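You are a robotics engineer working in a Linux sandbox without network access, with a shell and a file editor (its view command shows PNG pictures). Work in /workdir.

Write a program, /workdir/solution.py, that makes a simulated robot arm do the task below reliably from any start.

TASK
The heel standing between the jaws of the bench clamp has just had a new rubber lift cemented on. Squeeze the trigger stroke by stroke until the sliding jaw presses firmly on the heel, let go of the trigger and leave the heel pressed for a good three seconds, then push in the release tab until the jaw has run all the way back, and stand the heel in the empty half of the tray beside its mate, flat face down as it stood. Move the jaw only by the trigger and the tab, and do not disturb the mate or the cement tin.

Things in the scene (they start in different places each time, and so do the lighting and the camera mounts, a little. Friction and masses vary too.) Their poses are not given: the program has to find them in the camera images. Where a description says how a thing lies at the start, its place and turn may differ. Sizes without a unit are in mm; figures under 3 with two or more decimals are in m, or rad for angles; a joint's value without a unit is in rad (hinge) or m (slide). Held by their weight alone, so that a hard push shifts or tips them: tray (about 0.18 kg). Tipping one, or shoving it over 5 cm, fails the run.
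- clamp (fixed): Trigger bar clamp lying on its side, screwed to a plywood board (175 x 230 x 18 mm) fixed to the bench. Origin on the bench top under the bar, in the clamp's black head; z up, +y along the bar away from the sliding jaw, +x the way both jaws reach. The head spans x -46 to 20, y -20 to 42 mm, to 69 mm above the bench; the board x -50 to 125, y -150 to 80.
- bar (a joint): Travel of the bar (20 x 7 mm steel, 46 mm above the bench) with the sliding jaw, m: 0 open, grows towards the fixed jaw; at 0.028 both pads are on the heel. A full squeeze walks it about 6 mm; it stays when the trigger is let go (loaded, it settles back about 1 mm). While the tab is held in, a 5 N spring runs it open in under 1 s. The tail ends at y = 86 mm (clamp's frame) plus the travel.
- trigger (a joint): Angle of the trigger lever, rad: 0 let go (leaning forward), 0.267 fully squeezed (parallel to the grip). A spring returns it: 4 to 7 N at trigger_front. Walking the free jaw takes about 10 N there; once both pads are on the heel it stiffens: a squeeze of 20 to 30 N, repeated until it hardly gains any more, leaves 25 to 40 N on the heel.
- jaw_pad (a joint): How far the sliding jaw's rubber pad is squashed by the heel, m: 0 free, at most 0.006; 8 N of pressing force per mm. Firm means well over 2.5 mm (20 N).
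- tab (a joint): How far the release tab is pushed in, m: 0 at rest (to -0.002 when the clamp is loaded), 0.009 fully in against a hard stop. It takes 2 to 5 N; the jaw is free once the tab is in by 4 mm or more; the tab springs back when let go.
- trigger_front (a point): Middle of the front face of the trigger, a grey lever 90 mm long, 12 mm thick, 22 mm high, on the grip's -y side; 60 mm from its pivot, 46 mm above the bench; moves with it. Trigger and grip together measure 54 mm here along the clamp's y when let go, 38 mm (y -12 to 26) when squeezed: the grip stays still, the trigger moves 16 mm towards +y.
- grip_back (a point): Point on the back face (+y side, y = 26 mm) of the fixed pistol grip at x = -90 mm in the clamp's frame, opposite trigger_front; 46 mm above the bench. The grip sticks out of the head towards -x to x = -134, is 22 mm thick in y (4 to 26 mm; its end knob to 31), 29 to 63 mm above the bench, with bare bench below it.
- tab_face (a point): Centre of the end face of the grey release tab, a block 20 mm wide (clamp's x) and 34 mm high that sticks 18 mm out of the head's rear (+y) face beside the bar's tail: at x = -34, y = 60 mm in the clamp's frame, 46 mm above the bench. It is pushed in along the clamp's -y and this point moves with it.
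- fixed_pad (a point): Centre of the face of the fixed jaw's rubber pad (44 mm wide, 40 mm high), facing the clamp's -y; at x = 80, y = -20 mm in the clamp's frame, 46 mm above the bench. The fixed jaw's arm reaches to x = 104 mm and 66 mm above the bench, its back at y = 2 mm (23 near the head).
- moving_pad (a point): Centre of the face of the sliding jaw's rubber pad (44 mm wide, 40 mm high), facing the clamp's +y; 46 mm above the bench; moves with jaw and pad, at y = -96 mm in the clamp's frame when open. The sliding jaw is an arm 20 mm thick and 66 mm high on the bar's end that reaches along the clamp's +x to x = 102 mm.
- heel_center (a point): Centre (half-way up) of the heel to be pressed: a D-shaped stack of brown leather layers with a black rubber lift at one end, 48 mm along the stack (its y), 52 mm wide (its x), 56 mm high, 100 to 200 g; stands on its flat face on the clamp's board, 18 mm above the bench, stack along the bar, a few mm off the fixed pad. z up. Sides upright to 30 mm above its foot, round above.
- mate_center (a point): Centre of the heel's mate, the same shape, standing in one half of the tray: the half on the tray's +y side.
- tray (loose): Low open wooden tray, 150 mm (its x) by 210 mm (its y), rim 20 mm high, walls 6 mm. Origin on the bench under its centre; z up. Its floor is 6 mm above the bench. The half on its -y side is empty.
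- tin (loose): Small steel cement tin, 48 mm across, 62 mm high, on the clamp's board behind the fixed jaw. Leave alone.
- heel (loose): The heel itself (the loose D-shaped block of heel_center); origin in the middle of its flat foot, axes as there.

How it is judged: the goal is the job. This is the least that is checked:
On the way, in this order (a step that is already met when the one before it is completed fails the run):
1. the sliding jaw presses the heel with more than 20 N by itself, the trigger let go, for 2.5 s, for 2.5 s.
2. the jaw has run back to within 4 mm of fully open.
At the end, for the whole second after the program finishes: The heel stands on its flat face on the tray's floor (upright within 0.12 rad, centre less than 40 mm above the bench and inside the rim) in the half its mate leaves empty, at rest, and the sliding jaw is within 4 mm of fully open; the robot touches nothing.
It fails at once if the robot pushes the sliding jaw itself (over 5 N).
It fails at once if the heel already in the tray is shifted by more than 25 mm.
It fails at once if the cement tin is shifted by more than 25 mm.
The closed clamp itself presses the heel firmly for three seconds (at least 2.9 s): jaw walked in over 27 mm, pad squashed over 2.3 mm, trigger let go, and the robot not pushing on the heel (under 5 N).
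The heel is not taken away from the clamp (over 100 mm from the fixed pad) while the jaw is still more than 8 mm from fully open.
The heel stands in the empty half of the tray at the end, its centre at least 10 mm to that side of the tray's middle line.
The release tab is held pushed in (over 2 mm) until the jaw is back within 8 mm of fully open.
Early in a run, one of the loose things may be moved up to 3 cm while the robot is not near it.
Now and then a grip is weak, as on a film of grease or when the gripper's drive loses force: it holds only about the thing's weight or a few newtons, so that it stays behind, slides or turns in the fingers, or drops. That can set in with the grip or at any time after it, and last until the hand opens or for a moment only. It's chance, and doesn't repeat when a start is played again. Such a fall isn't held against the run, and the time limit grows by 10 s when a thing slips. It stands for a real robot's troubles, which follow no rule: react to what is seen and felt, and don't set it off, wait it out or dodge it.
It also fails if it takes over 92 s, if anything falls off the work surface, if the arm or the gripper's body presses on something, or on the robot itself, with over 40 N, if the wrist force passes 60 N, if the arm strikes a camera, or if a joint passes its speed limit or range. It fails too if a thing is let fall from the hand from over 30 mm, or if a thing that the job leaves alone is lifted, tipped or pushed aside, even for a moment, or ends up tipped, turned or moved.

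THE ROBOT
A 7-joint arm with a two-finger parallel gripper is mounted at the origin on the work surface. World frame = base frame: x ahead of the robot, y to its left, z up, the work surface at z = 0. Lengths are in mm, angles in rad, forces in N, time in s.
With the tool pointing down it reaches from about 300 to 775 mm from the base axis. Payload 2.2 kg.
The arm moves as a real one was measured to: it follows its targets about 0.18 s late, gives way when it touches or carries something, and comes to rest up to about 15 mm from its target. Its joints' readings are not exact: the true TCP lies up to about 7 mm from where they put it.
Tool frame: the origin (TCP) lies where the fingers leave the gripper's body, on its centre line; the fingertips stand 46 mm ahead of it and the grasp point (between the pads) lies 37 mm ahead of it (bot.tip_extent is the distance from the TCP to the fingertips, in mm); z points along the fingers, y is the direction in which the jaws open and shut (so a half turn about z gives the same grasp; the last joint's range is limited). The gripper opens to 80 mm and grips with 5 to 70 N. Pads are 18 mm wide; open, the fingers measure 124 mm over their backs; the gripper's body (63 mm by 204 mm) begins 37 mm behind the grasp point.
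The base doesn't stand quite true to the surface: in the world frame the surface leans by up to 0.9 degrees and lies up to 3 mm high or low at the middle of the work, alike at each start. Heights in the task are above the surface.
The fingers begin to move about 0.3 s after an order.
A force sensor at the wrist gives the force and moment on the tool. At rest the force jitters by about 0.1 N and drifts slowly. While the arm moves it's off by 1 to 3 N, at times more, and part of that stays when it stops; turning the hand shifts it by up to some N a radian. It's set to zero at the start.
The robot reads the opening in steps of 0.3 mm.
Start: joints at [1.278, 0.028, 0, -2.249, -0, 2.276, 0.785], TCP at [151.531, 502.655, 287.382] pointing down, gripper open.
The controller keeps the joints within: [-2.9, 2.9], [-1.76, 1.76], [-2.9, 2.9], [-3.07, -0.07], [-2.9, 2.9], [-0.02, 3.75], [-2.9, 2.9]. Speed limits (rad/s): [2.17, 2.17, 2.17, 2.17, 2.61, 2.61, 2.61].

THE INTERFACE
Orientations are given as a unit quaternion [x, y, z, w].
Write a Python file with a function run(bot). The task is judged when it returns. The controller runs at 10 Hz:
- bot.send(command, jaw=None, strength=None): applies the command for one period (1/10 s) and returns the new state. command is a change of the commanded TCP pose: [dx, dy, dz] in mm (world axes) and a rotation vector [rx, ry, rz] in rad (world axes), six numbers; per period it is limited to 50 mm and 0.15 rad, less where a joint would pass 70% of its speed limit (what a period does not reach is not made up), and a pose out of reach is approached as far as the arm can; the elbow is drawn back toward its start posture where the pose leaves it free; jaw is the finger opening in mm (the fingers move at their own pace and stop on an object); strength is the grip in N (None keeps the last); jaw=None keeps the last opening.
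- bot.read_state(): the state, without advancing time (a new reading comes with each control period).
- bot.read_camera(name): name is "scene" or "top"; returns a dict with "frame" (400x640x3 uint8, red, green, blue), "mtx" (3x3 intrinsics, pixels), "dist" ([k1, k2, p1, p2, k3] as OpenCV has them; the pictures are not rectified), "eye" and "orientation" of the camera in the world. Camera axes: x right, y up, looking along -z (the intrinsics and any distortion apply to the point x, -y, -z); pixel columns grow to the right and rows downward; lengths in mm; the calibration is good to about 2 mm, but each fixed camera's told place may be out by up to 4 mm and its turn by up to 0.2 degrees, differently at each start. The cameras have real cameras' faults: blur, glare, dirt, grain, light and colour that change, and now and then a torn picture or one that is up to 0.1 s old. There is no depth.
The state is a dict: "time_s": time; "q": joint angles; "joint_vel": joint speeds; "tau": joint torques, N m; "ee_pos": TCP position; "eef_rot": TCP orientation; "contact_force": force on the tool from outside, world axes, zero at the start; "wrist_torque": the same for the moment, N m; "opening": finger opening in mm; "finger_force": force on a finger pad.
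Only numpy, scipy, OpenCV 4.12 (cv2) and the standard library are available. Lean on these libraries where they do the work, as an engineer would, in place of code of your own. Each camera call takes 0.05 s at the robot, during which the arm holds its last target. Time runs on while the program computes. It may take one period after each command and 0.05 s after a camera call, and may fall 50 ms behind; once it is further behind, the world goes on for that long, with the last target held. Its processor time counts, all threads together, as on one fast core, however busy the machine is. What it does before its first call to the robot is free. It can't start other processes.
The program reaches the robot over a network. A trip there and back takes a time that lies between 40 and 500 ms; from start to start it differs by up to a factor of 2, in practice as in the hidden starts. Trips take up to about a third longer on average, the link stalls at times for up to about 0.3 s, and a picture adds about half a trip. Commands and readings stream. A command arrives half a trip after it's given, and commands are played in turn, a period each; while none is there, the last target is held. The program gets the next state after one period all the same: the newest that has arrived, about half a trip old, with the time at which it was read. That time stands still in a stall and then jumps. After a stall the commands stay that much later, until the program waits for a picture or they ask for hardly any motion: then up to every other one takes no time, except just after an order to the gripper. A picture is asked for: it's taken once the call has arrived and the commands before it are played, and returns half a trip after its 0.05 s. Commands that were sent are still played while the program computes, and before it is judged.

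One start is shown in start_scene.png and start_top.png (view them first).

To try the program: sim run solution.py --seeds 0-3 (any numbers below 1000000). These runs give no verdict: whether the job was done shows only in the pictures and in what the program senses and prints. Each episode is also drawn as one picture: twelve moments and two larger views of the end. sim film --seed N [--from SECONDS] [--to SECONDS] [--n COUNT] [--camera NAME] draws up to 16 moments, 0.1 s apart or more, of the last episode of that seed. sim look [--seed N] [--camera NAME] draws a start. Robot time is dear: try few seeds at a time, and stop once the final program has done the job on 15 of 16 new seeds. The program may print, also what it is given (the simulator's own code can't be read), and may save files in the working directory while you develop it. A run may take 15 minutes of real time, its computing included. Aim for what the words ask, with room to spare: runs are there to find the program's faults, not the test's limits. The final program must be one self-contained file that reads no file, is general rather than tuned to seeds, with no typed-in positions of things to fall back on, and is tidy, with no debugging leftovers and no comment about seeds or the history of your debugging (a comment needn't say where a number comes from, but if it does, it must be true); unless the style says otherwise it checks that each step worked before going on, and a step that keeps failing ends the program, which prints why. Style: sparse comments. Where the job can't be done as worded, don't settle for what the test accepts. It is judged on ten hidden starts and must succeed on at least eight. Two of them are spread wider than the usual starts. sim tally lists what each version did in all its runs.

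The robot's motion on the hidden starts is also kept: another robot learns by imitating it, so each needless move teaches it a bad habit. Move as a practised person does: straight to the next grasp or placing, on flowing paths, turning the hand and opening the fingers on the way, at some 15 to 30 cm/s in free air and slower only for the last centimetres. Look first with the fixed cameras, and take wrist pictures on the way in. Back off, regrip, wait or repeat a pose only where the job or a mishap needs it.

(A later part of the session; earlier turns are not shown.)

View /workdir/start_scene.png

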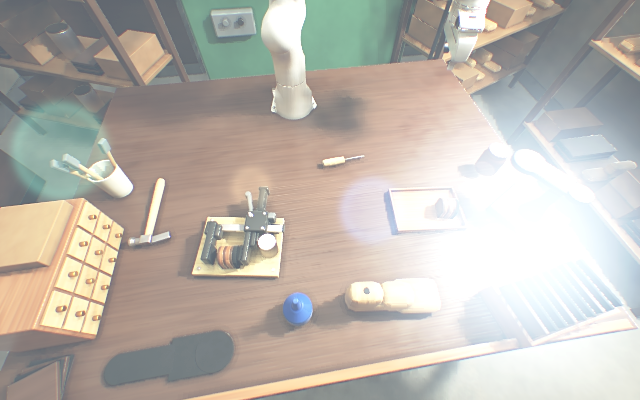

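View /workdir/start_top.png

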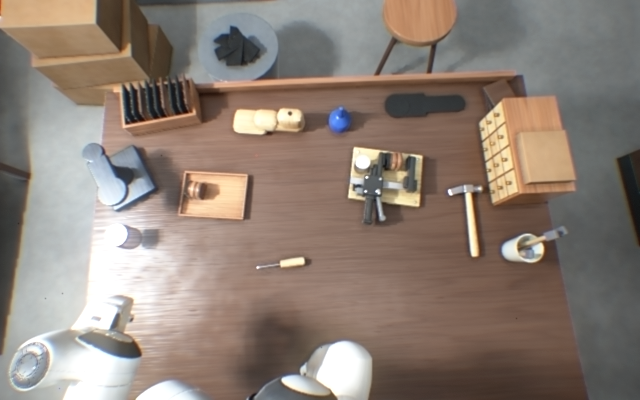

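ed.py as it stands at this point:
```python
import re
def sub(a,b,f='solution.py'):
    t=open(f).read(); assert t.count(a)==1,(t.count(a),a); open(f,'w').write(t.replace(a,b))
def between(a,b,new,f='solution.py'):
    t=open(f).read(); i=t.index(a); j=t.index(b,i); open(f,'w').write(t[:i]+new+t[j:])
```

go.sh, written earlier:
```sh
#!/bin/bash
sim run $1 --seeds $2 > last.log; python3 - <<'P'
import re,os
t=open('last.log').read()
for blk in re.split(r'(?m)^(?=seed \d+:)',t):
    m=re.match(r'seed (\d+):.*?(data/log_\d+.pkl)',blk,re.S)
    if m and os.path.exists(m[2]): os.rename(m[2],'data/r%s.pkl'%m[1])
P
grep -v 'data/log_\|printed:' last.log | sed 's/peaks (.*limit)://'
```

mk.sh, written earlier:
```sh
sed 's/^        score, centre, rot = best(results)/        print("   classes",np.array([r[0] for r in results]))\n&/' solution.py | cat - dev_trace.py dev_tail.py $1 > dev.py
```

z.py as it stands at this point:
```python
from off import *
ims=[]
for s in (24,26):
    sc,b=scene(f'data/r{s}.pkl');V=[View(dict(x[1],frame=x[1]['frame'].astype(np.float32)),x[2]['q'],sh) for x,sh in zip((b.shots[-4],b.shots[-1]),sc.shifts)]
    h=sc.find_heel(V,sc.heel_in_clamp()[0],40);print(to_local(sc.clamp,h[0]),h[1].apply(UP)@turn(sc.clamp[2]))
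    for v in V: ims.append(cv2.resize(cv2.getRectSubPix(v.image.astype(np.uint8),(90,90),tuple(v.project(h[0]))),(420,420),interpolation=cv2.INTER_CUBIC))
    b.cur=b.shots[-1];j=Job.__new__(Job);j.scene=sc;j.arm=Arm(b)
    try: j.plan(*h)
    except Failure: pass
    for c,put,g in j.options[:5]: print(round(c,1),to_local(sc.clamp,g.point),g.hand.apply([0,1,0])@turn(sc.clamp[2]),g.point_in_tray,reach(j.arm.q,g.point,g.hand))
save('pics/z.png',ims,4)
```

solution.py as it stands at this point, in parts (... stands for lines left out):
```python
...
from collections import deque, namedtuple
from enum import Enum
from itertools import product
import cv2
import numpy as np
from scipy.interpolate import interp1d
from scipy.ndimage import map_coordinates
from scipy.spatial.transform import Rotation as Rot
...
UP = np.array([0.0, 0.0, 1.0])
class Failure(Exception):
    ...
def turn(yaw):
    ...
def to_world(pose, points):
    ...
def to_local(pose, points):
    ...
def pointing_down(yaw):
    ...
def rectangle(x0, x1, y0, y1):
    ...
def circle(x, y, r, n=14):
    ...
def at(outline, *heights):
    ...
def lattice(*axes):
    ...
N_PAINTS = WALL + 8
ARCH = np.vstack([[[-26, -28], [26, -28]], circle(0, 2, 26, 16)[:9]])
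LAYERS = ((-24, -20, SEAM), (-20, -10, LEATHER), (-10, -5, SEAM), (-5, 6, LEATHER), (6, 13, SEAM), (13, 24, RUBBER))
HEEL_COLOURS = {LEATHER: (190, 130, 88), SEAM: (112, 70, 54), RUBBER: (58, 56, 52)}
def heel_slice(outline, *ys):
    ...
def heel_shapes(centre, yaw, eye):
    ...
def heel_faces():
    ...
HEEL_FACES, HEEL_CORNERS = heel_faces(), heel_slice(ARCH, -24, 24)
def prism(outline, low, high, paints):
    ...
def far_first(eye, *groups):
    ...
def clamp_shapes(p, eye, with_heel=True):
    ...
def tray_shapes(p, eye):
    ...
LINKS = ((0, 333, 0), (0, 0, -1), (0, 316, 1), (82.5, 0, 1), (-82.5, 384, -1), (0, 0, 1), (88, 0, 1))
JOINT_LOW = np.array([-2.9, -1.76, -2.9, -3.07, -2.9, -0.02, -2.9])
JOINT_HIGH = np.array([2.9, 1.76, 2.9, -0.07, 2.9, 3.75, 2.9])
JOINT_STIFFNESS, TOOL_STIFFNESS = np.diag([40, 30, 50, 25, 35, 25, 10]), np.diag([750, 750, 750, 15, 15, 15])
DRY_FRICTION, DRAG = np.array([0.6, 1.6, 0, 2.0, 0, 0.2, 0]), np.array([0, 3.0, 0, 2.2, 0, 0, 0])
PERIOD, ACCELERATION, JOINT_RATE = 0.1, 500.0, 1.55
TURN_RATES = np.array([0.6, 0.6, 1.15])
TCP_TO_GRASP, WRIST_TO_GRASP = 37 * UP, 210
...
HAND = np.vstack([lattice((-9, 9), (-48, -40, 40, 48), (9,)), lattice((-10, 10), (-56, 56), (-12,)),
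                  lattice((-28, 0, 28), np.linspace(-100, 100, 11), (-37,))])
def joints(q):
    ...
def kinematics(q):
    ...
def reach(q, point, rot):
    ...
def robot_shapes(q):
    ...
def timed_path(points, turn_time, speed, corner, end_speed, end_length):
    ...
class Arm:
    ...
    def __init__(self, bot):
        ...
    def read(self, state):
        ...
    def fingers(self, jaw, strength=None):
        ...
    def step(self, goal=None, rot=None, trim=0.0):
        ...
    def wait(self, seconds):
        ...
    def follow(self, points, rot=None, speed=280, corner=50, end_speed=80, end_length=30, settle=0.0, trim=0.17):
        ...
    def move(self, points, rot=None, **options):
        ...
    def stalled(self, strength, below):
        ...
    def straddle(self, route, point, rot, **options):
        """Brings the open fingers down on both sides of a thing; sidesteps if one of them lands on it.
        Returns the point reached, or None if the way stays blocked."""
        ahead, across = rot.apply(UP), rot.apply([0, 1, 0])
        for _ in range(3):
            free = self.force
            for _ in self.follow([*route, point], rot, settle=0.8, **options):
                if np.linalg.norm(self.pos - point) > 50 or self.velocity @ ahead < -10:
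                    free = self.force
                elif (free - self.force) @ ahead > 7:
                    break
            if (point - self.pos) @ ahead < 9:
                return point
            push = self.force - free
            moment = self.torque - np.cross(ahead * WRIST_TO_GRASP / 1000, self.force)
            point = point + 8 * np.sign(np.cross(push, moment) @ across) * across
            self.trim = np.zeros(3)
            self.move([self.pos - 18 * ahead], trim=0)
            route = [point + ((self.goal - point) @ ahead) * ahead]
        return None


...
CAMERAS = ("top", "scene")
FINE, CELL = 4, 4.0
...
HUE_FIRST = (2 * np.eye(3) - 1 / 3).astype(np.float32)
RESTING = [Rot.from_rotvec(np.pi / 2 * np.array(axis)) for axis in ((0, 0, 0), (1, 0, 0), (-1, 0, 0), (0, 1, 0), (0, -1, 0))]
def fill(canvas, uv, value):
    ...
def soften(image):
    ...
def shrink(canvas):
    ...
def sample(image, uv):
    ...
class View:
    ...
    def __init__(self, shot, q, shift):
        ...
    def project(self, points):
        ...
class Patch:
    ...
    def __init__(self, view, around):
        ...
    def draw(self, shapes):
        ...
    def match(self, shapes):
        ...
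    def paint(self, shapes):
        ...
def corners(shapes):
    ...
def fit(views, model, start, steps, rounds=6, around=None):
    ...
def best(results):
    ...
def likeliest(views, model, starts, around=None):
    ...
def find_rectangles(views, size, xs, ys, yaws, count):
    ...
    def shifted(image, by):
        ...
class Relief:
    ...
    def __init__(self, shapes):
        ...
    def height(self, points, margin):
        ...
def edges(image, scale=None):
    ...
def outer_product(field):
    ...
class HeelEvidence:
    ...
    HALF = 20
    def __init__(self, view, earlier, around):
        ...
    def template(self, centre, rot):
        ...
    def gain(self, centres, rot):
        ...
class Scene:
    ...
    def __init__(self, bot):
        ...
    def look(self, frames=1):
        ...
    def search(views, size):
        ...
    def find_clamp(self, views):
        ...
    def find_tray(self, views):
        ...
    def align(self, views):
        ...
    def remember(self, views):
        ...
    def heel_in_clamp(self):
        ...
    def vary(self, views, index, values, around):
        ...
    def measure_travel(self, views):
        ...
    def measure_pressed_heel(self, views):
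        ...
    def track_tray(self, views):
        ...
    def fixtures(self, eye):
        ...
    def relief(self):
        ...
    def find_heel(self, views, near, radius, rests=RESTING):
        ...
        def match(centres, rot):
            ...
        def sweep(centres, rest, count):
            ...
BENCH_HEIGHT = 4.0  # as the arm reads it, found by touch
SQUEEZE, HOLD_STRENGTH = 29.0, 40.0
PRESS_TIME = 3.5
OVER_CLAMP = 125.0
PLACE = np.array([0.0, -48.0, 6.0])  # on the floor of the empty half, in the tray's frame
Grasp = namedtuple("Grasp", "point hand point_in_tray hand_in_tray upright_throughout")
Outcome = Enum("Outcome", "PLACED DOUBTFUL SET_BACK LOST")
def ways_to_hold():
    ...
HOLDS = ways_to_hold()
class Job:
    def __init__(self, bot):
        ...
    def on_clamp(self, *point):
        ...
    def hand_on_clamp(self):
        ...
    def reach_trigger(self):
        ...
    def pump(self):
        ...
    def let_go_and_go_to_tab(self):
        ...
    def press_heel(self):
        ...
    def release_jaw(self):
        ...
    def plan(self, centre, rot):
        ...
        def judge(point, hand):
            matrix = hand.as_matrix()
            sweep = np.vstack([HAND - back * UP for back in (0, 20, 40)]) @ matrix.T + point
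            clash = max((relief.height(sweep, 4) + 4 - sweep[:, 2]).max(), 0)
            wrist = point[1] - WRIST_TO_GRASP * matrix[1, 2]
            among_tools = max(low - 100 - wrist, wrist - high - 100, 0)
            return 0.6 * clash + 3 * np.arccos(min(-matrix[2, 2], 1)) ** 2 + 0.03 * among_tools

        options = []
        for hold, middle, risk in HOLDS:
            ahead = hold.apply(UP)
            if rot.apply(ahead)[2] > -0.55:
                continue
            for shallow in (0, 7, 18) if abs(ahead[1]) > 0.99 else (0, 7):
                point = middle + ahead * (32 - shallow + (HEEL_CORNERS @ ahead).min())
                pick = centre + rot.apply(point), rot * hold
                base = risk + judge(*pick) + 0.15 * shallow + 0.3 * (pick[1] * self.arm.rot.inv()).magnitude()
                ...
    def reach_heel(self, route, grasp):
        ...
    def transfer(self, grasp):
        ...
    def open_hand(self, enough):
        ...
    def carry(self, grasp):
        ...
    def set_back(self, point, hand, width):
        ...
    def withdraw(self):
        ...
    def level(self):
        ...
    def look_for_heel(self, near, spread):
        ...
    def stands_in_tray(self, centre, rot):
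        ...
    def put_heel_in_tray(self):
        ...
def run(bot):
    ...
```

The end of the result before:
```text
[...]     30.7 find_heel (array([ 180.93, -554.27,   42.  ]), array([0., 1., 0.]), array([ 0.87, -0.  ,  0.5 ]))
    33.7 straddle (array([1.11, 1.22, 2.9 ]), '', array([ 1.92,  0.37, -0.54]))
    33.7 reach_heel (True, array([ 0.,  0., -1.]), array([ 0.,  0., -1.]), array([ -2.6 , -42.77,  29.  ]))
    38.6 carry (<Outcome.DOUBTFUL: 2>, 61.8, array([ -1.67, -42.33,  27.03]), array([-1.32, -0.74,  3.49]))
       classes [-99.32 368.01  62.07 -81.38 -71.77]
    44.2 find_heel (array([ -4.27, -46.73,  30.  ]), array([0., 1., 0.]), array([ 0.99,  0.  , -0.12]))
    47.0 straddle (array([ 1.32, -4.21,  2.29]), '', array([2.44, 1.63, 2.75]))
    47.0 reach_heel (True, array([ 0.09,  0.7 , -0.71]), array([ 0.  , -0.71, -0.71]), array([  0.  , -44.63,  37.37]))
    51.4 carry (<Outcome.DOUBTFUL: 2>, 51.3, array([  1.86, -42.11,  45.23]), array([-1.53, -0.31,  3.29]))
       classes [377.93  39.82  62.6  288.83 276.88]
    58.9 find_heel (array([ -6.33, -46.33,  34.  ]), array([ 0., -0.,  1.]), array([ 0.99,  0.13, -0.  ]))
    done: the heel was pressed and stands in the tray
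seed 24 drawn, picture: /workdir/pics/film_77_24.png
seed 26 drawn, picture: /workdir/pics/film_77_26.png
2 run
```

```bash
cd /workdir; python3 - <<'E'
from ed import *
sub('''            for shallow in (0, 7, 18) if abs(ahead[1]) > 0.99 else (0, 7):
                point = middle + ahead * (32 - shallow + (HEEL_CORNERS @ ahead).min())
''','''            end_on = abs(ahead[1]) > 0.99
            for shallow, aside in product((0, 7, 20), (0, -9, 9)) if end_on else ((0, 0), (7, 0)):
                point = middle + hold.apply([aside, 0, 32 - shallow + (HEEL_CORNERS @ ahead).min()])
''')
sub('''base = risk + judge(*pick) + 0.15 * shallow + 0.3 * (pick[1] * self.arm.rot.inv()).magnitude()''','''base = risk + judge(*pick) + 0.3 * (pick[1] * self.arm.rot.inv()).magnitude()
                base += (0.1 if end_on else 0.2) * (shallow + abs(aside))''')
E
sh mk.sh drop_tail.py; ./go.sh dev.py 24 | grep -v 'vary\|align\|pump\|release'; sed -n '/the job$/,$p' solution.py; awk 'length>120' solution.py
```

```text
seed 24: ran (60.05 s, 7.33 s of it while the program computed)
   {'wrist_N': 21.18, 'joint_speed': 0.52}
    4.4 straddle (array([0.02, 0.57, 0.72]), '', array([ 0.74, -0.14, -0.66]))
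    22.4 straddle (array([-0.73, -1.21,  2.3 ]), '', array([ 0.19, -3.79,  0.36]))
    22.4 reach_heel (True, array([ 0.,  0., -1.]), array([ 0.,  0., -1.]), array([  0., -48.,  30.]))
    DROP after 1
    24.9 carry (<Outcome.LOST: 4>, 36.6, array([  52.44, -389.16,  134.87]), array([-1.18,  0.44, -0.78]))
       classes [-134.12  239.24  116.54 -113.99 -122.21]
    30.8 find_heel (array([  44.91, -555.61,   42.  ]), array([0., 1., 0.]), array([ 0.87,  0.  , -0.5 ]))
    33.8 straddle (array([ 0.5 , -0.57,  7.12]), '', array([ 1.08,  0.18, -0.41]))
    33.8 reach_heel (True, array([-0., -0., -1.]), array([ 0., -0., -1.]), array([  0., -48.,  42.]))
    38.0 carry (<Outcome.DOUBTFUL: 2>, 51.3, array([  0.64, -49.83,  46.21]), array([-1.62, -1.21,  5.24]))
       classes [-108.94  330.09   89.91 -121.03 -106.28]
    43.9 find_heel (array([ -2.45, -41.8 ,  30.  ]), array([0., 1., 0.]), array([ 1.  , -0.  ,  0.07]))
    46.7 straddle (array([-0.49, -0.77,  2.44]), '', array([1.55, 1.9 , 1.92]))
    46.7 reach_heel (True, array([-0.05,  0.71, -0.71]), array([ 0.  , -0.71, -0.71]), array([  0.  , -44.63,  37.37]))
    51.4 carry (<Outcome.DOUBTFUL: 2>, 51.6, array([  2.42, -44.39,  39.96]), array([-1.79,  0.98,  3.39]))
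       classes [361.51  66.3  105.98 308.47 291.84]
    58.7 find_heel (array([ -5.53, -45.36,  34.02]), array([ 0., -0.,  1.]), array([ 1., -0., -0.]))
    done: the heel was pressed and stands in the tray
seed 24 drawn, picture: /workdir/pics/film_78_24.png
1 run
# ---------------------------------------------------------------- the job

BENCH_HEIGHT = 4.0  # as the arm reads it, found by touch
SQUEEZE, HOLD_STRENGTH = 29.0, 40.0
PRESS_TIME = 3.5
OVER_CLAMP = 125.0
PLACE = np.array([0.0, -48.0, 6.0])  # on the floor of the empty half, in the tray's frame
Grasp = namedtuple("Grasp", "point hand point_in_tray hand_in_tray upright_throughout")
Outcome = Enum("Outcome", "PLACED DOUBTFUL SET_BACK LOST")


def ways_to_hold():
    """In the heel's frame: the hand's rotation, the middle between the pads, and a cost for a poor hold."""
    holds = [(square * Rot.from_euler("y", tilt), np.zeros(3), 0)
             for square, tilt in product(Rot.create_group("O"), np.radians([0, -20, 20, -35, 35, 45]))]
    for rest, degrees in product(RESTING[1:3], range(0, 360, 15)):
        if degrees % 90:
            hold = rest.inv() * pointing_down(np.radians(degrees))
            along, across = hold.apply(np.eye(3)[:2])
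            span = HEEL_CORNERS @ across
            touching = HEEL_CORNERS[[span.argmin(), span.argmax()]].mean(0)
            holds.append((hold, across * (touching @ across) + along * (touching @ along) / 2, 2))
    return holds


HOLDS = ways_to_hold()


class Job:
    def __init__(self, bot):
        self.scene = Scene(bot)
        self.arm = Arm(bot)
        self.offset = BENCH_HEIGHT * UP  # from a place as seen to the same place as the arm reads it
        self.let_go_at = 0.0

    def on_clamp(self, *point):
        return to_world(self.scene.clamp, point) + self.offset

    def hand_on_clamp(self):
        return to_local(self.scene.clamp, self.arm.pos - self.offset)

    def reach_trigger(self):
        arm = self.arm
        above = self.on_clamp(-90, -2, 125)
        via = (arm.goal + above) / 2
        via[:2] *= max(1, 450 / np.hypot(*via[:2]))  # swing round the base
        if arm.goal[2] < above[2]:
            via = np.r_[arm.goal[:2], above[2]]
        aim = self.on_clamp(-90, -2, 45)
        reached = arm.straddle([via, above], aim, pointing_down(self.scene.clamp[2]), corner=250)
        if reached is None:
            raise Failure("the fingers do not get round the trigger and the grip")
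        self.offset += reached - aim

    def pump(self):
        """Strokes the trigger until two full-strength squeezes in a row stop short at the same place."""
        arm, along = self.arm, turn(self.scene.clamp[2])[:, 1]
        previous = 0.0
        for stroke in range(14):
            arm.fingers(30, SQUEEZE)
            if stroke == 0:
                arm.move([self.on_clamp(-90, 2, 45)])
            for _ in range(12):
                arm.step()
                if arm.opening > 61:
                    break
            strong = arm.stalled(SQUEEZE, 61)
            if strong and arm.opening < 35:
                raise Failure("the fingers missed the trigger")
            if strong and arm.opening > 41 and abs(arm.opening - previous) < 1.3:
                # One finger lies on the back of the grip, which tells where the clamp is along its bar.
                self.offset += np.clip(self.hand_on_clamp()[1] + arm.opening / 2 - 26, -12, 12) * along
                return
            if strong:
                previous = arm.opening
            arm.fingers(70)
            arm.wait(0.5)
        raise Failure("the clamp does not tighten")

    def let_go_and_go_to_tab(self):
        arm = self.arm
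        arm.fingers(80)
        for _ in range(20):
            arm.step()
            if arm.opening > 56:
                break
        else:
            raise Failure("the fingers do not let go of the trigger")
        self.let_go_at = arm.time + 0.2
        arm.move([self.on_clamp(-90, 0, 112), self.on_clamp(-37, 130, 112), self.on_clamp(-37, 130, 50)],
                 corner=35, settle=0.6)

    def press_heel(self):
        scene = self.scene
        for _ in range(2):
            self.reach_trigger()
            self.pump()
            self.let_go_and_go_to_tab()
            scene.clamp[5:7] = -44, 0  # the jaw squares the heel against the fixed pad
            for frames in (1, 3):
                views = scene.look(frames)
                if scene.measure_travel(views) > 17:
                    scene.measure_pressed_heel(views)
                    scene.remember(views)
                    while self.arm.time < self.let_go_at + PRESS_TIME - 0.5:  # reaching the tab takes the rest
                        self.arm.step()
                    return
        raise Failure("the jaw is not on the heel")

    def release_jaw(self):
        """Pushes the tab to its stop with the back of a finger and holds it until the jaw is seen open."""
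        arm, along = self.arm, turn(self.scene.clamp[2])[:, 1]
        free = arm.force
        for push in (7, 10, 13, 16):
            for _ in arm.follow([self.on_clamp(-37, 70, 50)], end_speed=40, end_length=100, trim=0):
                if (arm.force - free) @ along > push + 5 * (self.hand_on_clamp()[1] > 113):
                    break
            arm.wait(0.5)
            if any(self.scene.measure_travel(self.scene.look(frames)) < 3.5 for frames in (1, 2)):
                return
        raise Failure("the jaw does not run back")

    def plan(self, centre, rot):
        """Chooses a grasp by which the heel can be picked up and stood in the tray. Where there is no room
        to right a fallen heel, it is first laid in the tray as it lies."""
        scene, relief = self.scene, self.scene.relief()
        tray_rot = Rot.from_euler("z", scene.tray[2])
        quarters = [Rot.from_euler("z", k * np.pi / 2) for k in range(4)]
        lies = [(0.3 * (k > 0), lie) for k, lie in enumerate(quarters)]
        lies += [(6, q * rest) for q, rest in product(quarters, RESTING[1:]) if (q * rest).apply(UP)[1] < -0.5]
        low, high = sorted((scene.clamp[1], scene.tray[1]))

        def judge(point, hand):
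            matrix = hand.as_matrix()
            sweep = np.vstack([HAND - back * UP for back in (0, 20, 40)]) @ matrix.T + point
            clash = max((relief.height(sweep, 4) + 4 - sweep[:, 2]).max(), 0)
            wrist = point[1] - WRIST_TO_GRASP * matrix[1, 2]
            among_tools = max(low - 100 - wrist, wrist - high - 100, 0)
            return 0.6 * clash + 3 * np.arccos(min(-matrix[2, 2], 1)) ** 2 + 0.03 * among_tools

        options = []
        for hold, middle, risk in HOLDS:
            ahead = hold.apply(UP)
            if rot.apply(ahead)[2] > -0.55:
                continue
            end_on = abs(ahead[1]) > 0.99
            for shallow, aside in product((0, 7, 20), (0, -9, 9)) if end_on else ((0, 0), (7, 0)):
                point = middle + hold.apply([aside, 0, 32 - shallow + (HEEL_CORNERS @ ahead).min()])
                pick = centre + rot.apply(point), rot * hold
                base = risk + judge(*pick) + 0.3 * (pick[1] * self.arm.rot.inv()).magnitude()
                base += (0.1 if end_on else 0.2) * (shallow + abs(aside))
                for extra, lie in lies:
                    if lie.apply(ahead)[2] < -0.55:
                        spot = PLACE + lie.apply(point) - lie.apply(HEEL_CORNERS)[:, 2].min() * UP
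                        put = to_world(scene.tray, spot), tray_rot * lie * hold
                        cost = base + extra + judge(*put) + 0.3 * (put[1] * pick[1].inv()).magnitude()
                        upright = min(rot.apply(UP)[2], lie.apply(UP)[2]) > 0.99
                        options.append((cost, put, Grasp(*pick, spot, lie * hold, upright)))
        feasible = []
        for cost, put, grasp in sorted(options, key=lambda option: option[0])[:60]:
            if cost > 16 or len(feasible) > 1:
                break
            q_pick = reach(self.arm.q, grasp.point, grasp.hand)
            q_put = None if q_pick is None else reach(q_pick, *put)
            if q_put is not None:
                feasible.append((-cost - 0.1 * max(abs(q_pick[6]), abs(q_put[6])), grasp))
        if not feasible:
            raise Failure("the heel lies where the hand cannot pick it up")
        return best(feasible)[1]

    def reach_heel(self, route, grasp):
        point, ahead = grasp.point + self.offset, grasp.hand.apply(UP)
        if ahead[2] < -0.95:
            route = route + [point - max(OVER_CLAMP + BENCH_HEIGHT - point[2], 70) * ahead]
        else:
            route = route + [np.r_[(point - 70 * ahead)[:2], max(OVER_CLAMP, point[2] + 80)], point - 70 * ahead]
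        return self.arm.straddle(route, point, grasp.hand) is not None

    def transfer(self, grasp):
        """Grips the heel and carries it; a weak grip is let go and taken afresh."""
        arm, scene = self.arm, self.scene
        for attempt in range(6):
            arm.fingers(30, HOLD_STRENGTH)
            arm.step()
            if attempt == 0 and np.linalg.norm(arm.pos[:2] - scene.tray[:2]) > 200:
                scene.track_tray(scene.look())
            strong = arm.stalled(HOLD_STRENGTH, 70)
            if arm.opening < 42:
                return Outcome.DOUBTFUL
            if strong:
                outcome = self.carry(grasp)
                if outcome is not Outcome.SET_BACK:
                    return outcome
            self.open_hand(62)
        raise Failure("the grip on the heel stays weak")

    def open_hand(self, enough):
        self.arm.fingers(80)
        for _ in range(20):
            self.arm.step()
            if self.arm.opening > enough:
                return
        raise Failure("the fingers do not open")

    def carry(self, grasp):
        """Takes the heel to the tray and lowers it until it is felt to stand."""
        arm, scene = self.arm, self.scene
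        point = to_world(scene.tray, grasp.point_in_tray) + BENCH_HEIGHT * UP
        hand = Rot.from_euler("z", scene.tray[2]) * grasp.hand_in_tray
        tilted = min(-hand.apply(UP)[2], -arm.rot.apply(UP)[2]) < 0.95
        height = scene.relief().height(np.linspace(arm.goal, point, 60), 50).max() + (70 if tilted else 54)
        height = max(height, arm.goal[2] + 45, point[2] + 60)
        lifted = np.r_[arm.goal[:2], height]
        if np.linalg.norm(self.hand_on_clamp()[:2] - scene.clamp[4:6]) < 10:
            lifted -= 8 * turn(scene.clamp[2])[:, 1]  # off the fixed pad
        start, width, loads = arm.goal, arm.opening, deque([arm.force[2]], maxlen=6)
        sure = grasp.upright_throughout and abs(width - 52) < 1.5
        for _ in arm.follow([lifted, np.r_[point[:2], height], point - 26 * UP], hand,
                            corner=90, end_speed=28, end_length=34, settle=0.8):
            if arm.opening < width - 12:
                return Outcome.LOST
            if arm.pinch < HOLD_STRENGTH / 2 or arm.opening < width - 2:
                if arm.pinch < HOLD_STRENGTH / 2 and np.linalg.norm((arm.goal - start)[:2]) < 15:
                    return self.set_back(start, grasp.hand, width)
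                sure = False
            if np.linalg.norm(arm.pos - point) > 35 or arm.goal[2] > arm.pos[2] - 2:
                loads.append(arm.force[2])
            elif arm.force[2] - np.median(loads) > (2.5 if arm.velocity[2] > -20 else 6):
                arm.step(np.r_[arm.goal[:2], arm.pos[2] + 1])
                return Outcome.PLACED if sure else Outcome.DOUBTFUL
        raise Failure("the heel finds no floor in the tray")

    def set_back(self, point, hand, width):
        arm = self.arm
        arm.goal = (arm.goal + arm.pos) / 2
        for _ in arm.follow([point], hand, speed=150, settle=0.5, trim=0):
            if arm.opening < width - 5:
                return Outcome.LOST
        return Outcome.SET_BACK

    def withdraw(self):
        arm = self.arm
        self.open_hand(min(arm.opening + 6, 74))
        ahead = arm.rot.apply(UP)
        if ahead[2] < -0.95:
            arm.move([arm.goal - 100 * ahead], end_length=0, settle=0.3)
        else:
            arm.move([arm.goal - 60 * ahead, arm.goal - 60 * ahead + 70 * UP], self.level(), end_length=0, settle=0.3)

    def level(self):
        across = self.arm.rot.apply([0, 1, 0])
        return pointing_down(np.arctan2(across[0], -across[1]))

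    def look_for_heel(self, near, spread):
        """Draws the hand up and aside, out of the cameras' way, and searches around where the heel last was."""
        arm = self.arm
        arm.fingers(80)
        outward = np.r_[near[:2], 0] / np.hypot(*near[:2])
        for side, radius in ((1, spread), (-1, 280)):
            swing = side * 0.55 * (1 if near[1] < 40 else -1)
            aside = turn(swing) @ outward * max(np.hypot(*near[:2]) - 150, 380) + 200 * UP
            arm.move([np.r_[arm.goal[:2], max(arm.goal[2] + 20, 150)], aside], self.level(), end_length=0, settle=0.5)
            views = self.scene.look(3)
            self.scene.track_tray(views)
            found = self.scene.find_heel(views, near, radius)
            if found:
                return found
        raise Failure("the heel was lost and is nowhere to be seen")

    def stands_in_tray(self, centre, rot):
        x, y, _ = to_local(self.scene.tray, centre)
        return rot.apply(UP)[2] > 0.9 and abs(x) < 39 and -69 < y < -18

    def put_heel_in_tray(self):
        arm, scene = self.arm, self.scene
        heel = scene.heel_in_clamp()
        route = [self.on_clamp(-37, 126, 54), self.on_clamp(-37, 126, OVER_CLAMP)]
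        for _ in range(5):
            grasp = self.plan(*heel)
            outcome = self.transfer(grasp) if self.reach_heel(route, grasp) else Outcome.DOUBTFUL
            near, route, heel = arm.pos, [], None
            if outcome is not Outcome.LOST:
                self.withdraw()
            if outcome is Outcome.PLACED:
                heel = (scene.find_heel(scene.look(), near, 21, RESTING[:1])
                        or scene.find_heel(scene.look(3), near, 21, RESTING[:1]))
            if not (heel and self.stands_in_tray(*heel)):
                heel = self.look_for_heel(near, 170 if outcome is Outcome.LOST else 40)
            if self.stands_in_tray(*heel):
                return
        raise Failure("the heel will not stand in the tray")


def run(bot):
    try:
        job = Job(bot)
        job.press_heel()
        job.release_jaw()
        job.put_heel_in_tray()
        print("done: the heel was pressed and stands in the tray")
    except Failure as failure:
        print("stopped:", failure)
RESTING = [Rot.from_rotvec(np.pi / 2 * np.array(axis)) for axis in ((0, 0, 0), (1, 0, 0), (-1, 0, 0), (0, 1, 0), (0, -1, 0))]
```

```bash
cd /workdir; python3 - <<'E'
from ed import *
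sub('np.array(axis)) for axis in','np.array(axis))\n           for axis in')
sub('''            self.open_hand(62)
''','''            print("weak grip: gripping again")
            self.open_hand(62)
''')
sub('''                heel = self.look_for_heel(near, 170''','''                print(f"heel {outcome.name.lower()}: looking for it")
                heel = self.look_for_heel(near, 170''')
sub('''            push = self.force - free
''','''            print("a finger landed on something: stepping aside")
            push = self.force - free
''')
between('''        arm.fingers(80)
        for _ in range(20):
            arm.step()
            if arm.opening > 56''','        self.let_go_at = arm.time','        self.open_hand(56)\n')
E
python3 -m pyflakes solution.py 2>/dev/null; ./go.sh solution.py 100-107; ./go.sh solution.py 108-115
python3 - <<'E'
import pickle,numpy as np
for s in range(30,38):
    log=pickle.load(open(f'data/r{s}.pkl','rb'))[1]
    print(s,''.join('G' if k.get('strength')==40 else 'O' if k.get('jaw')==80 else str(min(9,int(np.linalg.norm(st['wrist_torque'])/.25))).replace('0','.') for c,k,st in log))
E
```

```text
seed 100: ran (28.45 s, 1.01 s of it while the program computed)
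   {'wrist_N': 12.72, 'joint_speed': 0.52}
    done: the heel was pressed and stands in the tray
seed 101: ran (31.2 s, 1.11 s of it while the program computed)
   {'wrist_N': 13.39, 'joint_speed': 0.53}
    done: the heel was pressed and stands in the tray
seed 102: ran (28.58 s, 1.06 s of it while the program computed)
   {'wrist_N': 11.98, 'joint_speed': 0.52}
    done: the heel was pressed and stands in the tray
seed 103: ran (30.31 s, 0.98 s of it while the program computed)
   {'wrist_N': 14.39, 'joint_speed': 0.48}
    done: the heel was pressed and stands in the tray
seed 104: ran (30.47 s, 0.97 s of it while the program computed)
   {'wrist_N': 13.87, 'joint_speed': 0.52}
    done: the heel was pressed and stands in the tray
seed 105: ran (30.59 s, 1.16 s of it while the program computed)
   {'wrist_N': 13.0, 'joint_speed': 0.48}
    done: the heel was pressed and stands in the tray
seed 106: ran (31.68 s, 1.08 s of it while the program computed)
   {'wrist_N': 11.04, 'joint_speed': 0.5}
    done: the heel was pressed and stands in the tray
seed 107: ran (29.09 s, 1.16 s of it while the program computed)
   {'wrist_N': 11.46, 'joint_speed': 0.52}
    done: the heel was pressed and stands in the tray
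seed 100 drawn, picture: /workdir/pics/film_86_100.png
seed 101 drawn, picture: /workdir/pics/film_86_101.png
seed 102 drawn, picture: /workdir/pics/film_86_102.png
seed 103 drawn, picture: /workdir/pics/film_86_103.png
seed 104 drawn, picture: /workdir/pics/film_86_104.png
seed 105 drawn, picture: /workdir/pics/film_86_105.png
seed 106 drawn, picture: /workdir/pics/film_86_106.png
seed 107 drawn, picture: /workdir/pics/film_86_107.png
8 run
seed 108: ran (29.89 s, 1.16 s of it while the program computed)
   {'wrist_N': 10.79, 'joint_speed': 0.49}
    done: the heel was pressed and stands in the tray
seed 109: ran (28.9 s, 1.22 s of it while the program computed)
   {'wrist_N': 10.95, 'joint_speed': 0.49}
    done: the heel was pressed and stands in the tray
seed 110: ran (29.12 s, 1.23 s of it while the program computed)
   {'wrist_N': 11.82, 'joint_speed': 0.48}
    done: the heel was pressed and stands in the tray
seed 111: ran (32.22 s, 1.09 s of it while the program computed)
   {'wrist_N': 10.97, 'joint_speed': 0.5}
    done: the heel was pressed and stands in the tray
seed 112: ran (29.68 s, 1.15 s of it while the program computed)
   {'wrist_N': 14.53, 'joint_speed': 0.53}
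    done: the heel was pressed and stands in the tray
seed 113: ran (30.19 s, 1.07 s of it while the program computed)
   {'wrist_N': 12.77, 'joint_speed': 0.5}
    done: the heel was pressed and stands in the tray
seed 114: ran (31.81 s, 1.18 s of it while the program computed)
   {'wrist_N': 16.05, 'joint_speed': 0.46}
    done: the heel was pressed and stands in the tray
seed 115: ran (29.96 s, 1.23 s of it while the program computed)
   {'wrist_N': 14.71, 'joint_speed': 0.46}
    done: the heel was pressed and stands in the tray
seed 108 drawn, picture: /workdir/pics/film_94_108.png
seed 109 drawn, picture: /workdir/pics/film_94_109.png
seed 110 drawn, picture: /workdir/pics/film_94_110.png
seed 111 drawn, picture: /workdir/pics/film_94_111.png
seed 112 drawn, picture: /workdir/pics/film_94_112.png
seed 113 drawn, picture: /workdir/pics/film_94_113.png
seed 114 drawn, picture: /workdir/pics/film_94_114.png
seed 115 drawn, picture: /workdir/pics/film_94_115.png
8 run
30 ............................................236633445231.1236623334332.1224622233332..2356233335311.2463333372.2.25922O2282..................................3342397777777532........................G...11.....................................11O11..............
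31 .........................................264355677431..23743445543...237423334333....263722222233...273422222253...3733333335....37333O3335...................................23223677888875321.......................G...11.....................................1O.1............
32 ......................................344745566331.1244744556331.1236733444431.1258644444532..2674444482.1.26744O4482...................................344234799999987332.......................G.1.12..........................111O11..............
33 .......................................264344444421.124543333333532..2394323333432.12595222222632.126943333381..127933O3382....................................2223367888887632........................G...121..............................12O11..............
34 ...........................................28633333231...16633333431...17622222432...17722222432...27722222531...385444473....372332372....2722O22225..................................334323778888886331.......................G..4.121..........................221O11..............
35 ........................................224633444231...24622233331..225612222332..326611111331..326622222532..1272222272....2711O2271..................................2222397777777632........................G...11.........................11O................
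36 ........................................246455777231..224744566331..225734445331..136633333331..244544444431....244444462....3134O3471..................................222233678888876321.......................G....1..................................1O..............
37 .............................................29422222331...29511112432...29511111433..13952222631...292222282....1911O1191..................................234223677777776322.......................G.1.11................................11O11..............
```

```bash
cd /workdir; python3 - <<'E'
import cv2,glob,numpy as np
ims=[]
for s in range(100,116):
    im=cv2.imread(glob.glob(f'pics/film_*_{s}.png')[0])
    a=cv2.resize(im[:225,:300],(600,450),interpolation=cv2.INTER_CUBIC)[170:340,120:500];b=im[675:,600:][170:340,120:500]
    ims.append(cv2.putText(cv2.resize(np.vstack([a,b]),None,fx=1.3,fy=1.3,interpolation=cv2.INTER_CUBIC),str(s),(4,20),0,.7,(0,255,0),2))
cv2.imwrite('pics/z.png',np.vstack([np.hstack(ims[i:i+4]) for i in range(0,16,4)]))
E
sim film --seed 100 --from 11.5 --to 19 --n 16 --camera scene | tee f.log; cp $(grep -o '/workdir/pics/[^ ]*png' f.log) pics/f.png; sim tally | tail -22
```

View /workdir/pics/z.png

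View /workdir/pics/f.png

```text
picture: /workdir/pics/part_0_100.png
versions 1-2: 26 runs
version 3, e1.py: 1 runs, on seeds 15; peak wrist force 13 N, highest fall 0 mm, largest shift of a thing to be left alone 0 mm
version 4, e2.py: 6 runs, on seeds 0-5; peak wrist force 13 N, highest fall 0 mm, largest shift of a thing to be left alone 2 mm
version 5, e3.py: 6 runs, on seeds 0-5; peak wrist force 16 N, highest fall 0 mm, largest shift of a thing to be left alone 1 mm
version 6, dev.py: 6 runs, on seeds 6-11; peak wrist force 28 N, highest fall 0 mm, largest shift of a thing to be left alone 42 mm
version 7, dev.py: 6 runs, on seeds 12-17; peak wrist force 22 N, highest fall 81 mm, largest shift of a thing to be left alone 3 mm
version 8, dev.py: 8 runs, on seeds 15-22; peak wrist force 20 N, highest fall 81 mm, largest shift of a thing to be left alone 28 mm
version 9, dev.py: 6 runs, on seeds 22-27; peak wrist force 16 N, highest fall 82 mm, largest shift of a thing to be left alone 3 mm
version 10, dev.py: 2 runs, on seeds 24,26; peak wrist force 13 N, highest fall 20 mm, largest shift of a thing to be left alone 0 mm
version 11, dev.py: 8 runs, on seeds 30-37; peak wrist force 16 N, highest fall 0 mm, largest shift of a thing to be left alone 2 mm
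version 12, dev.py: 2 runs, on seeds 24,26; peak wrist force 13 N, highest fall 20 mm, largest shift of a thing to be left alone 1 mm
version 13, dev.py: 1 runs, on seeds 24; peak wrist force 21 N, highest fall 20 mm, largest shift of a thing to be left alone 1 mm
version 14, solution.py as it stands: 16 runs, on seeds 100-115; peak wrist force 16 N, highest fall 0 mm, largest shift of a thing to be left alone 2 mm
```

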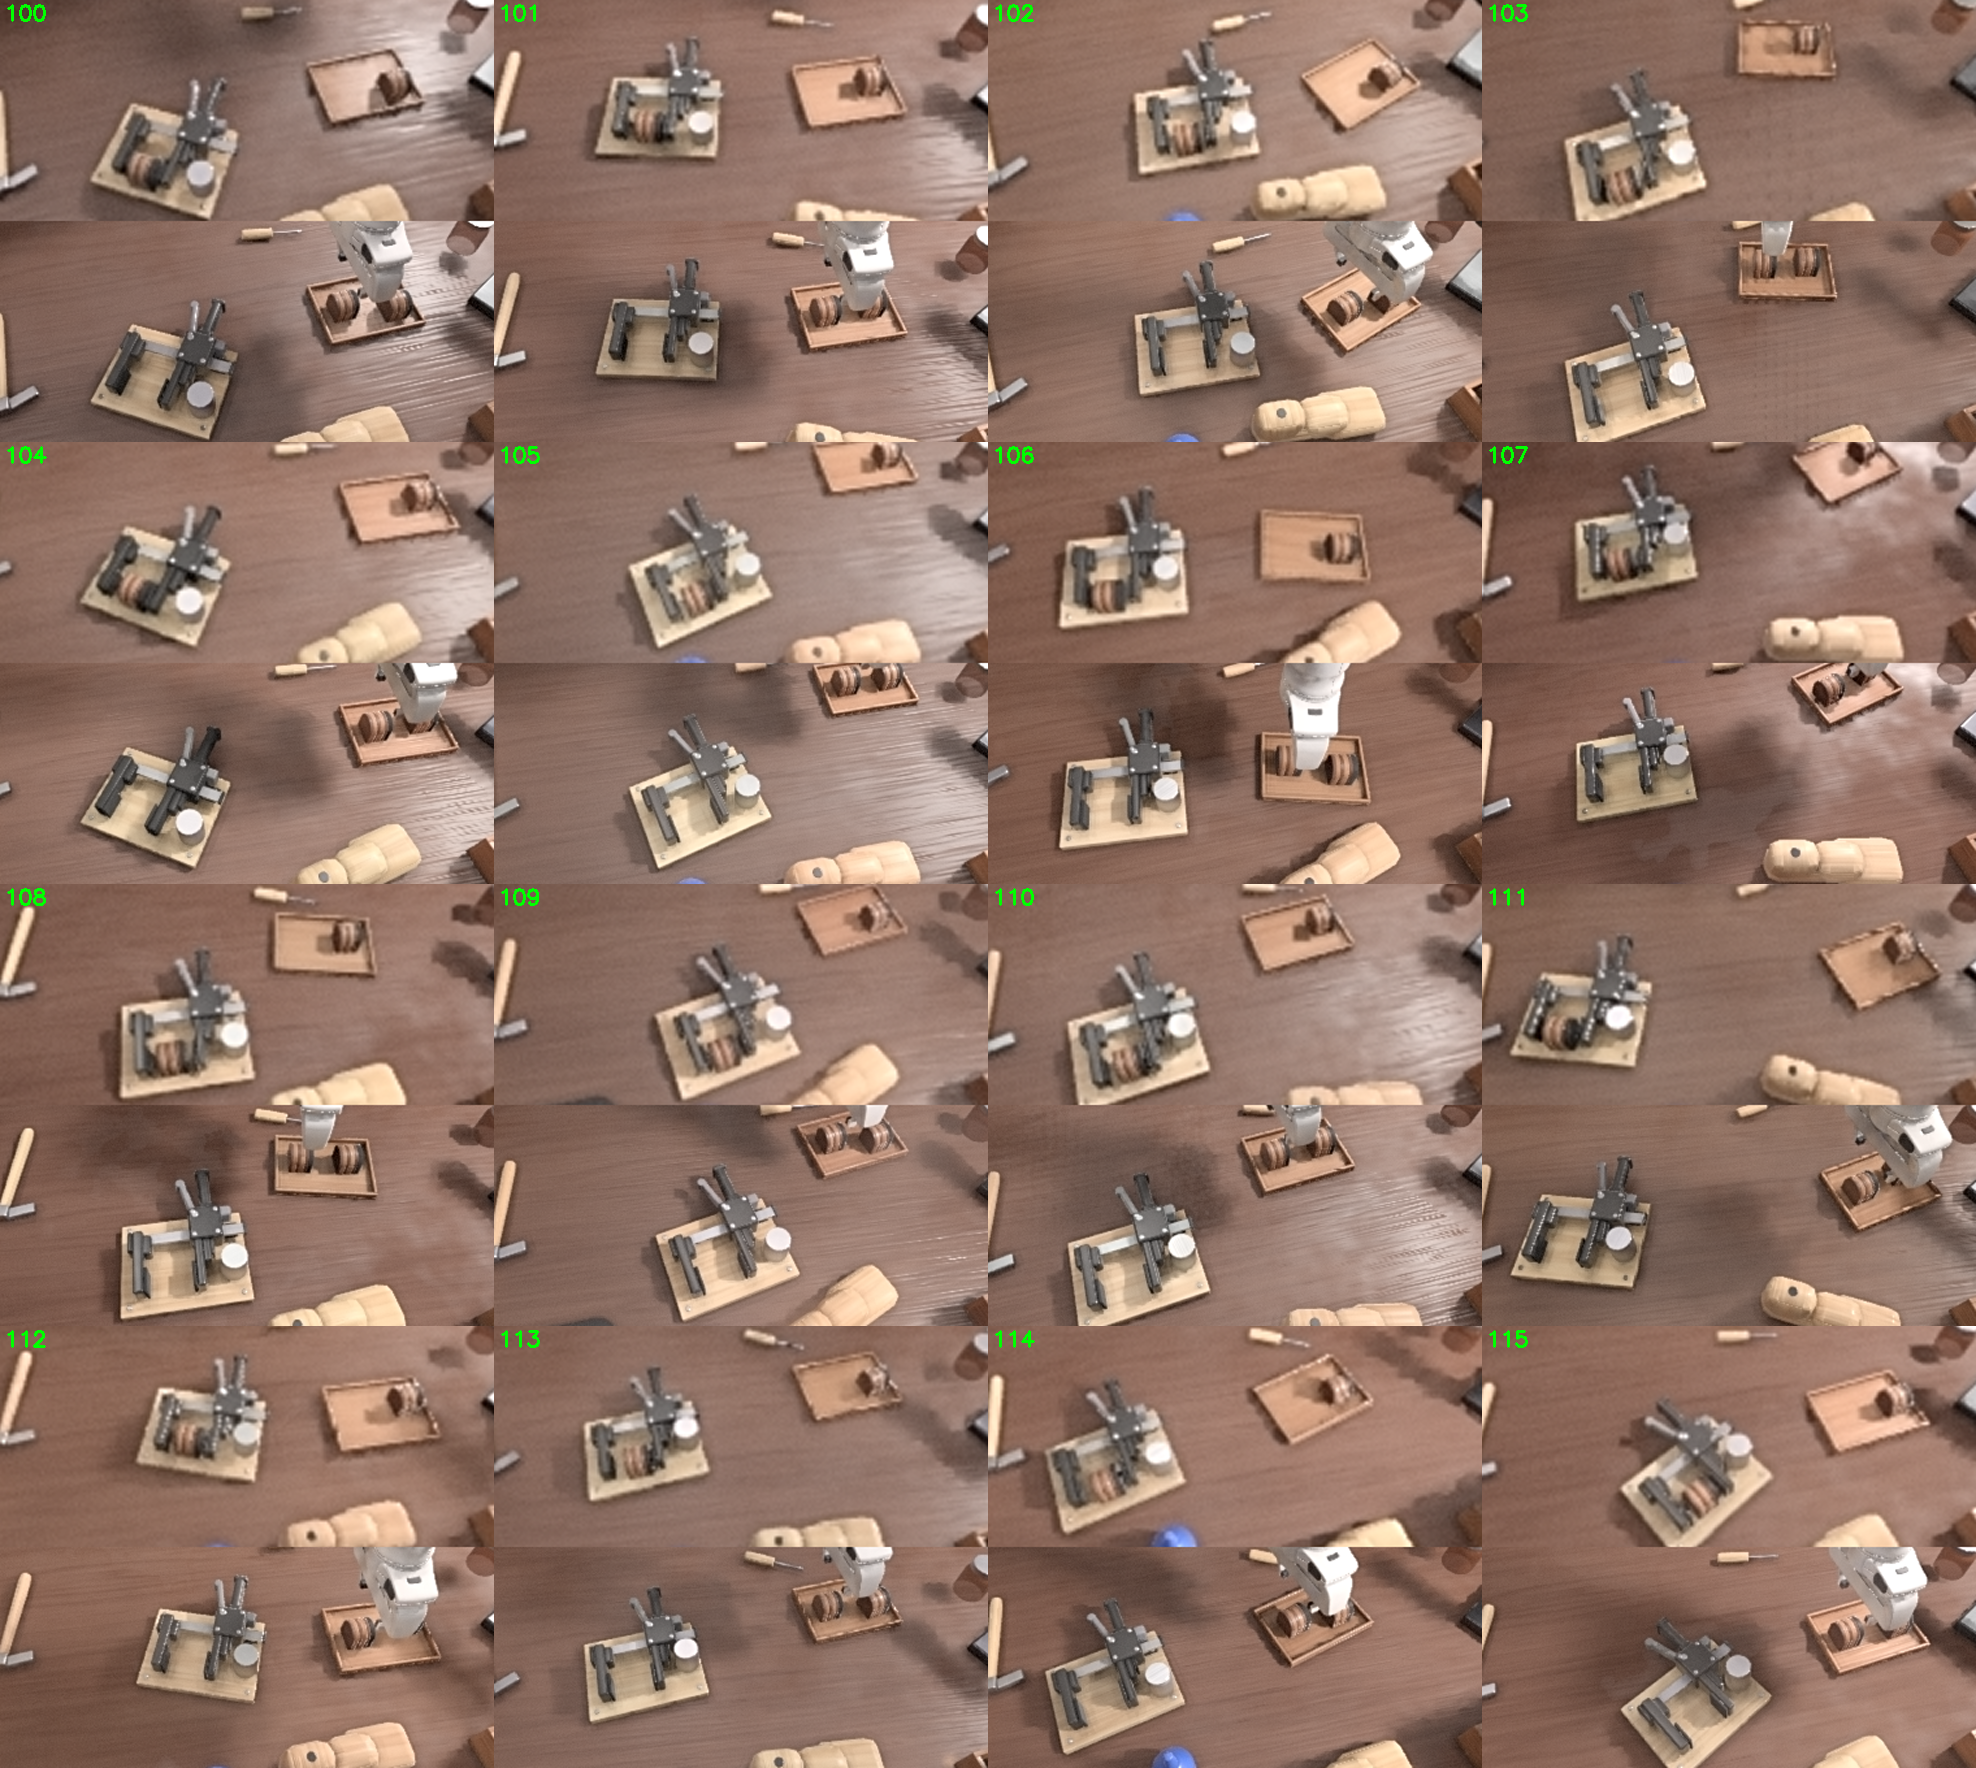

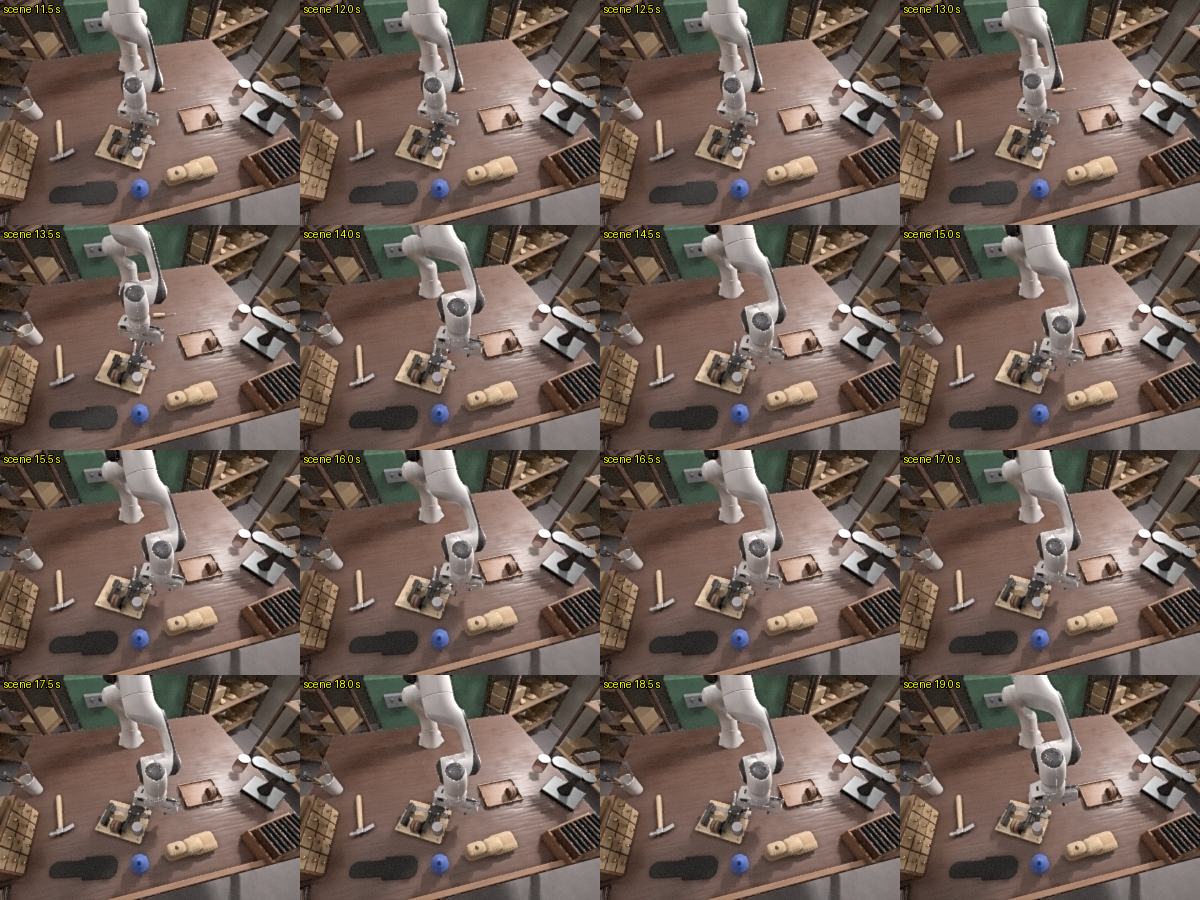

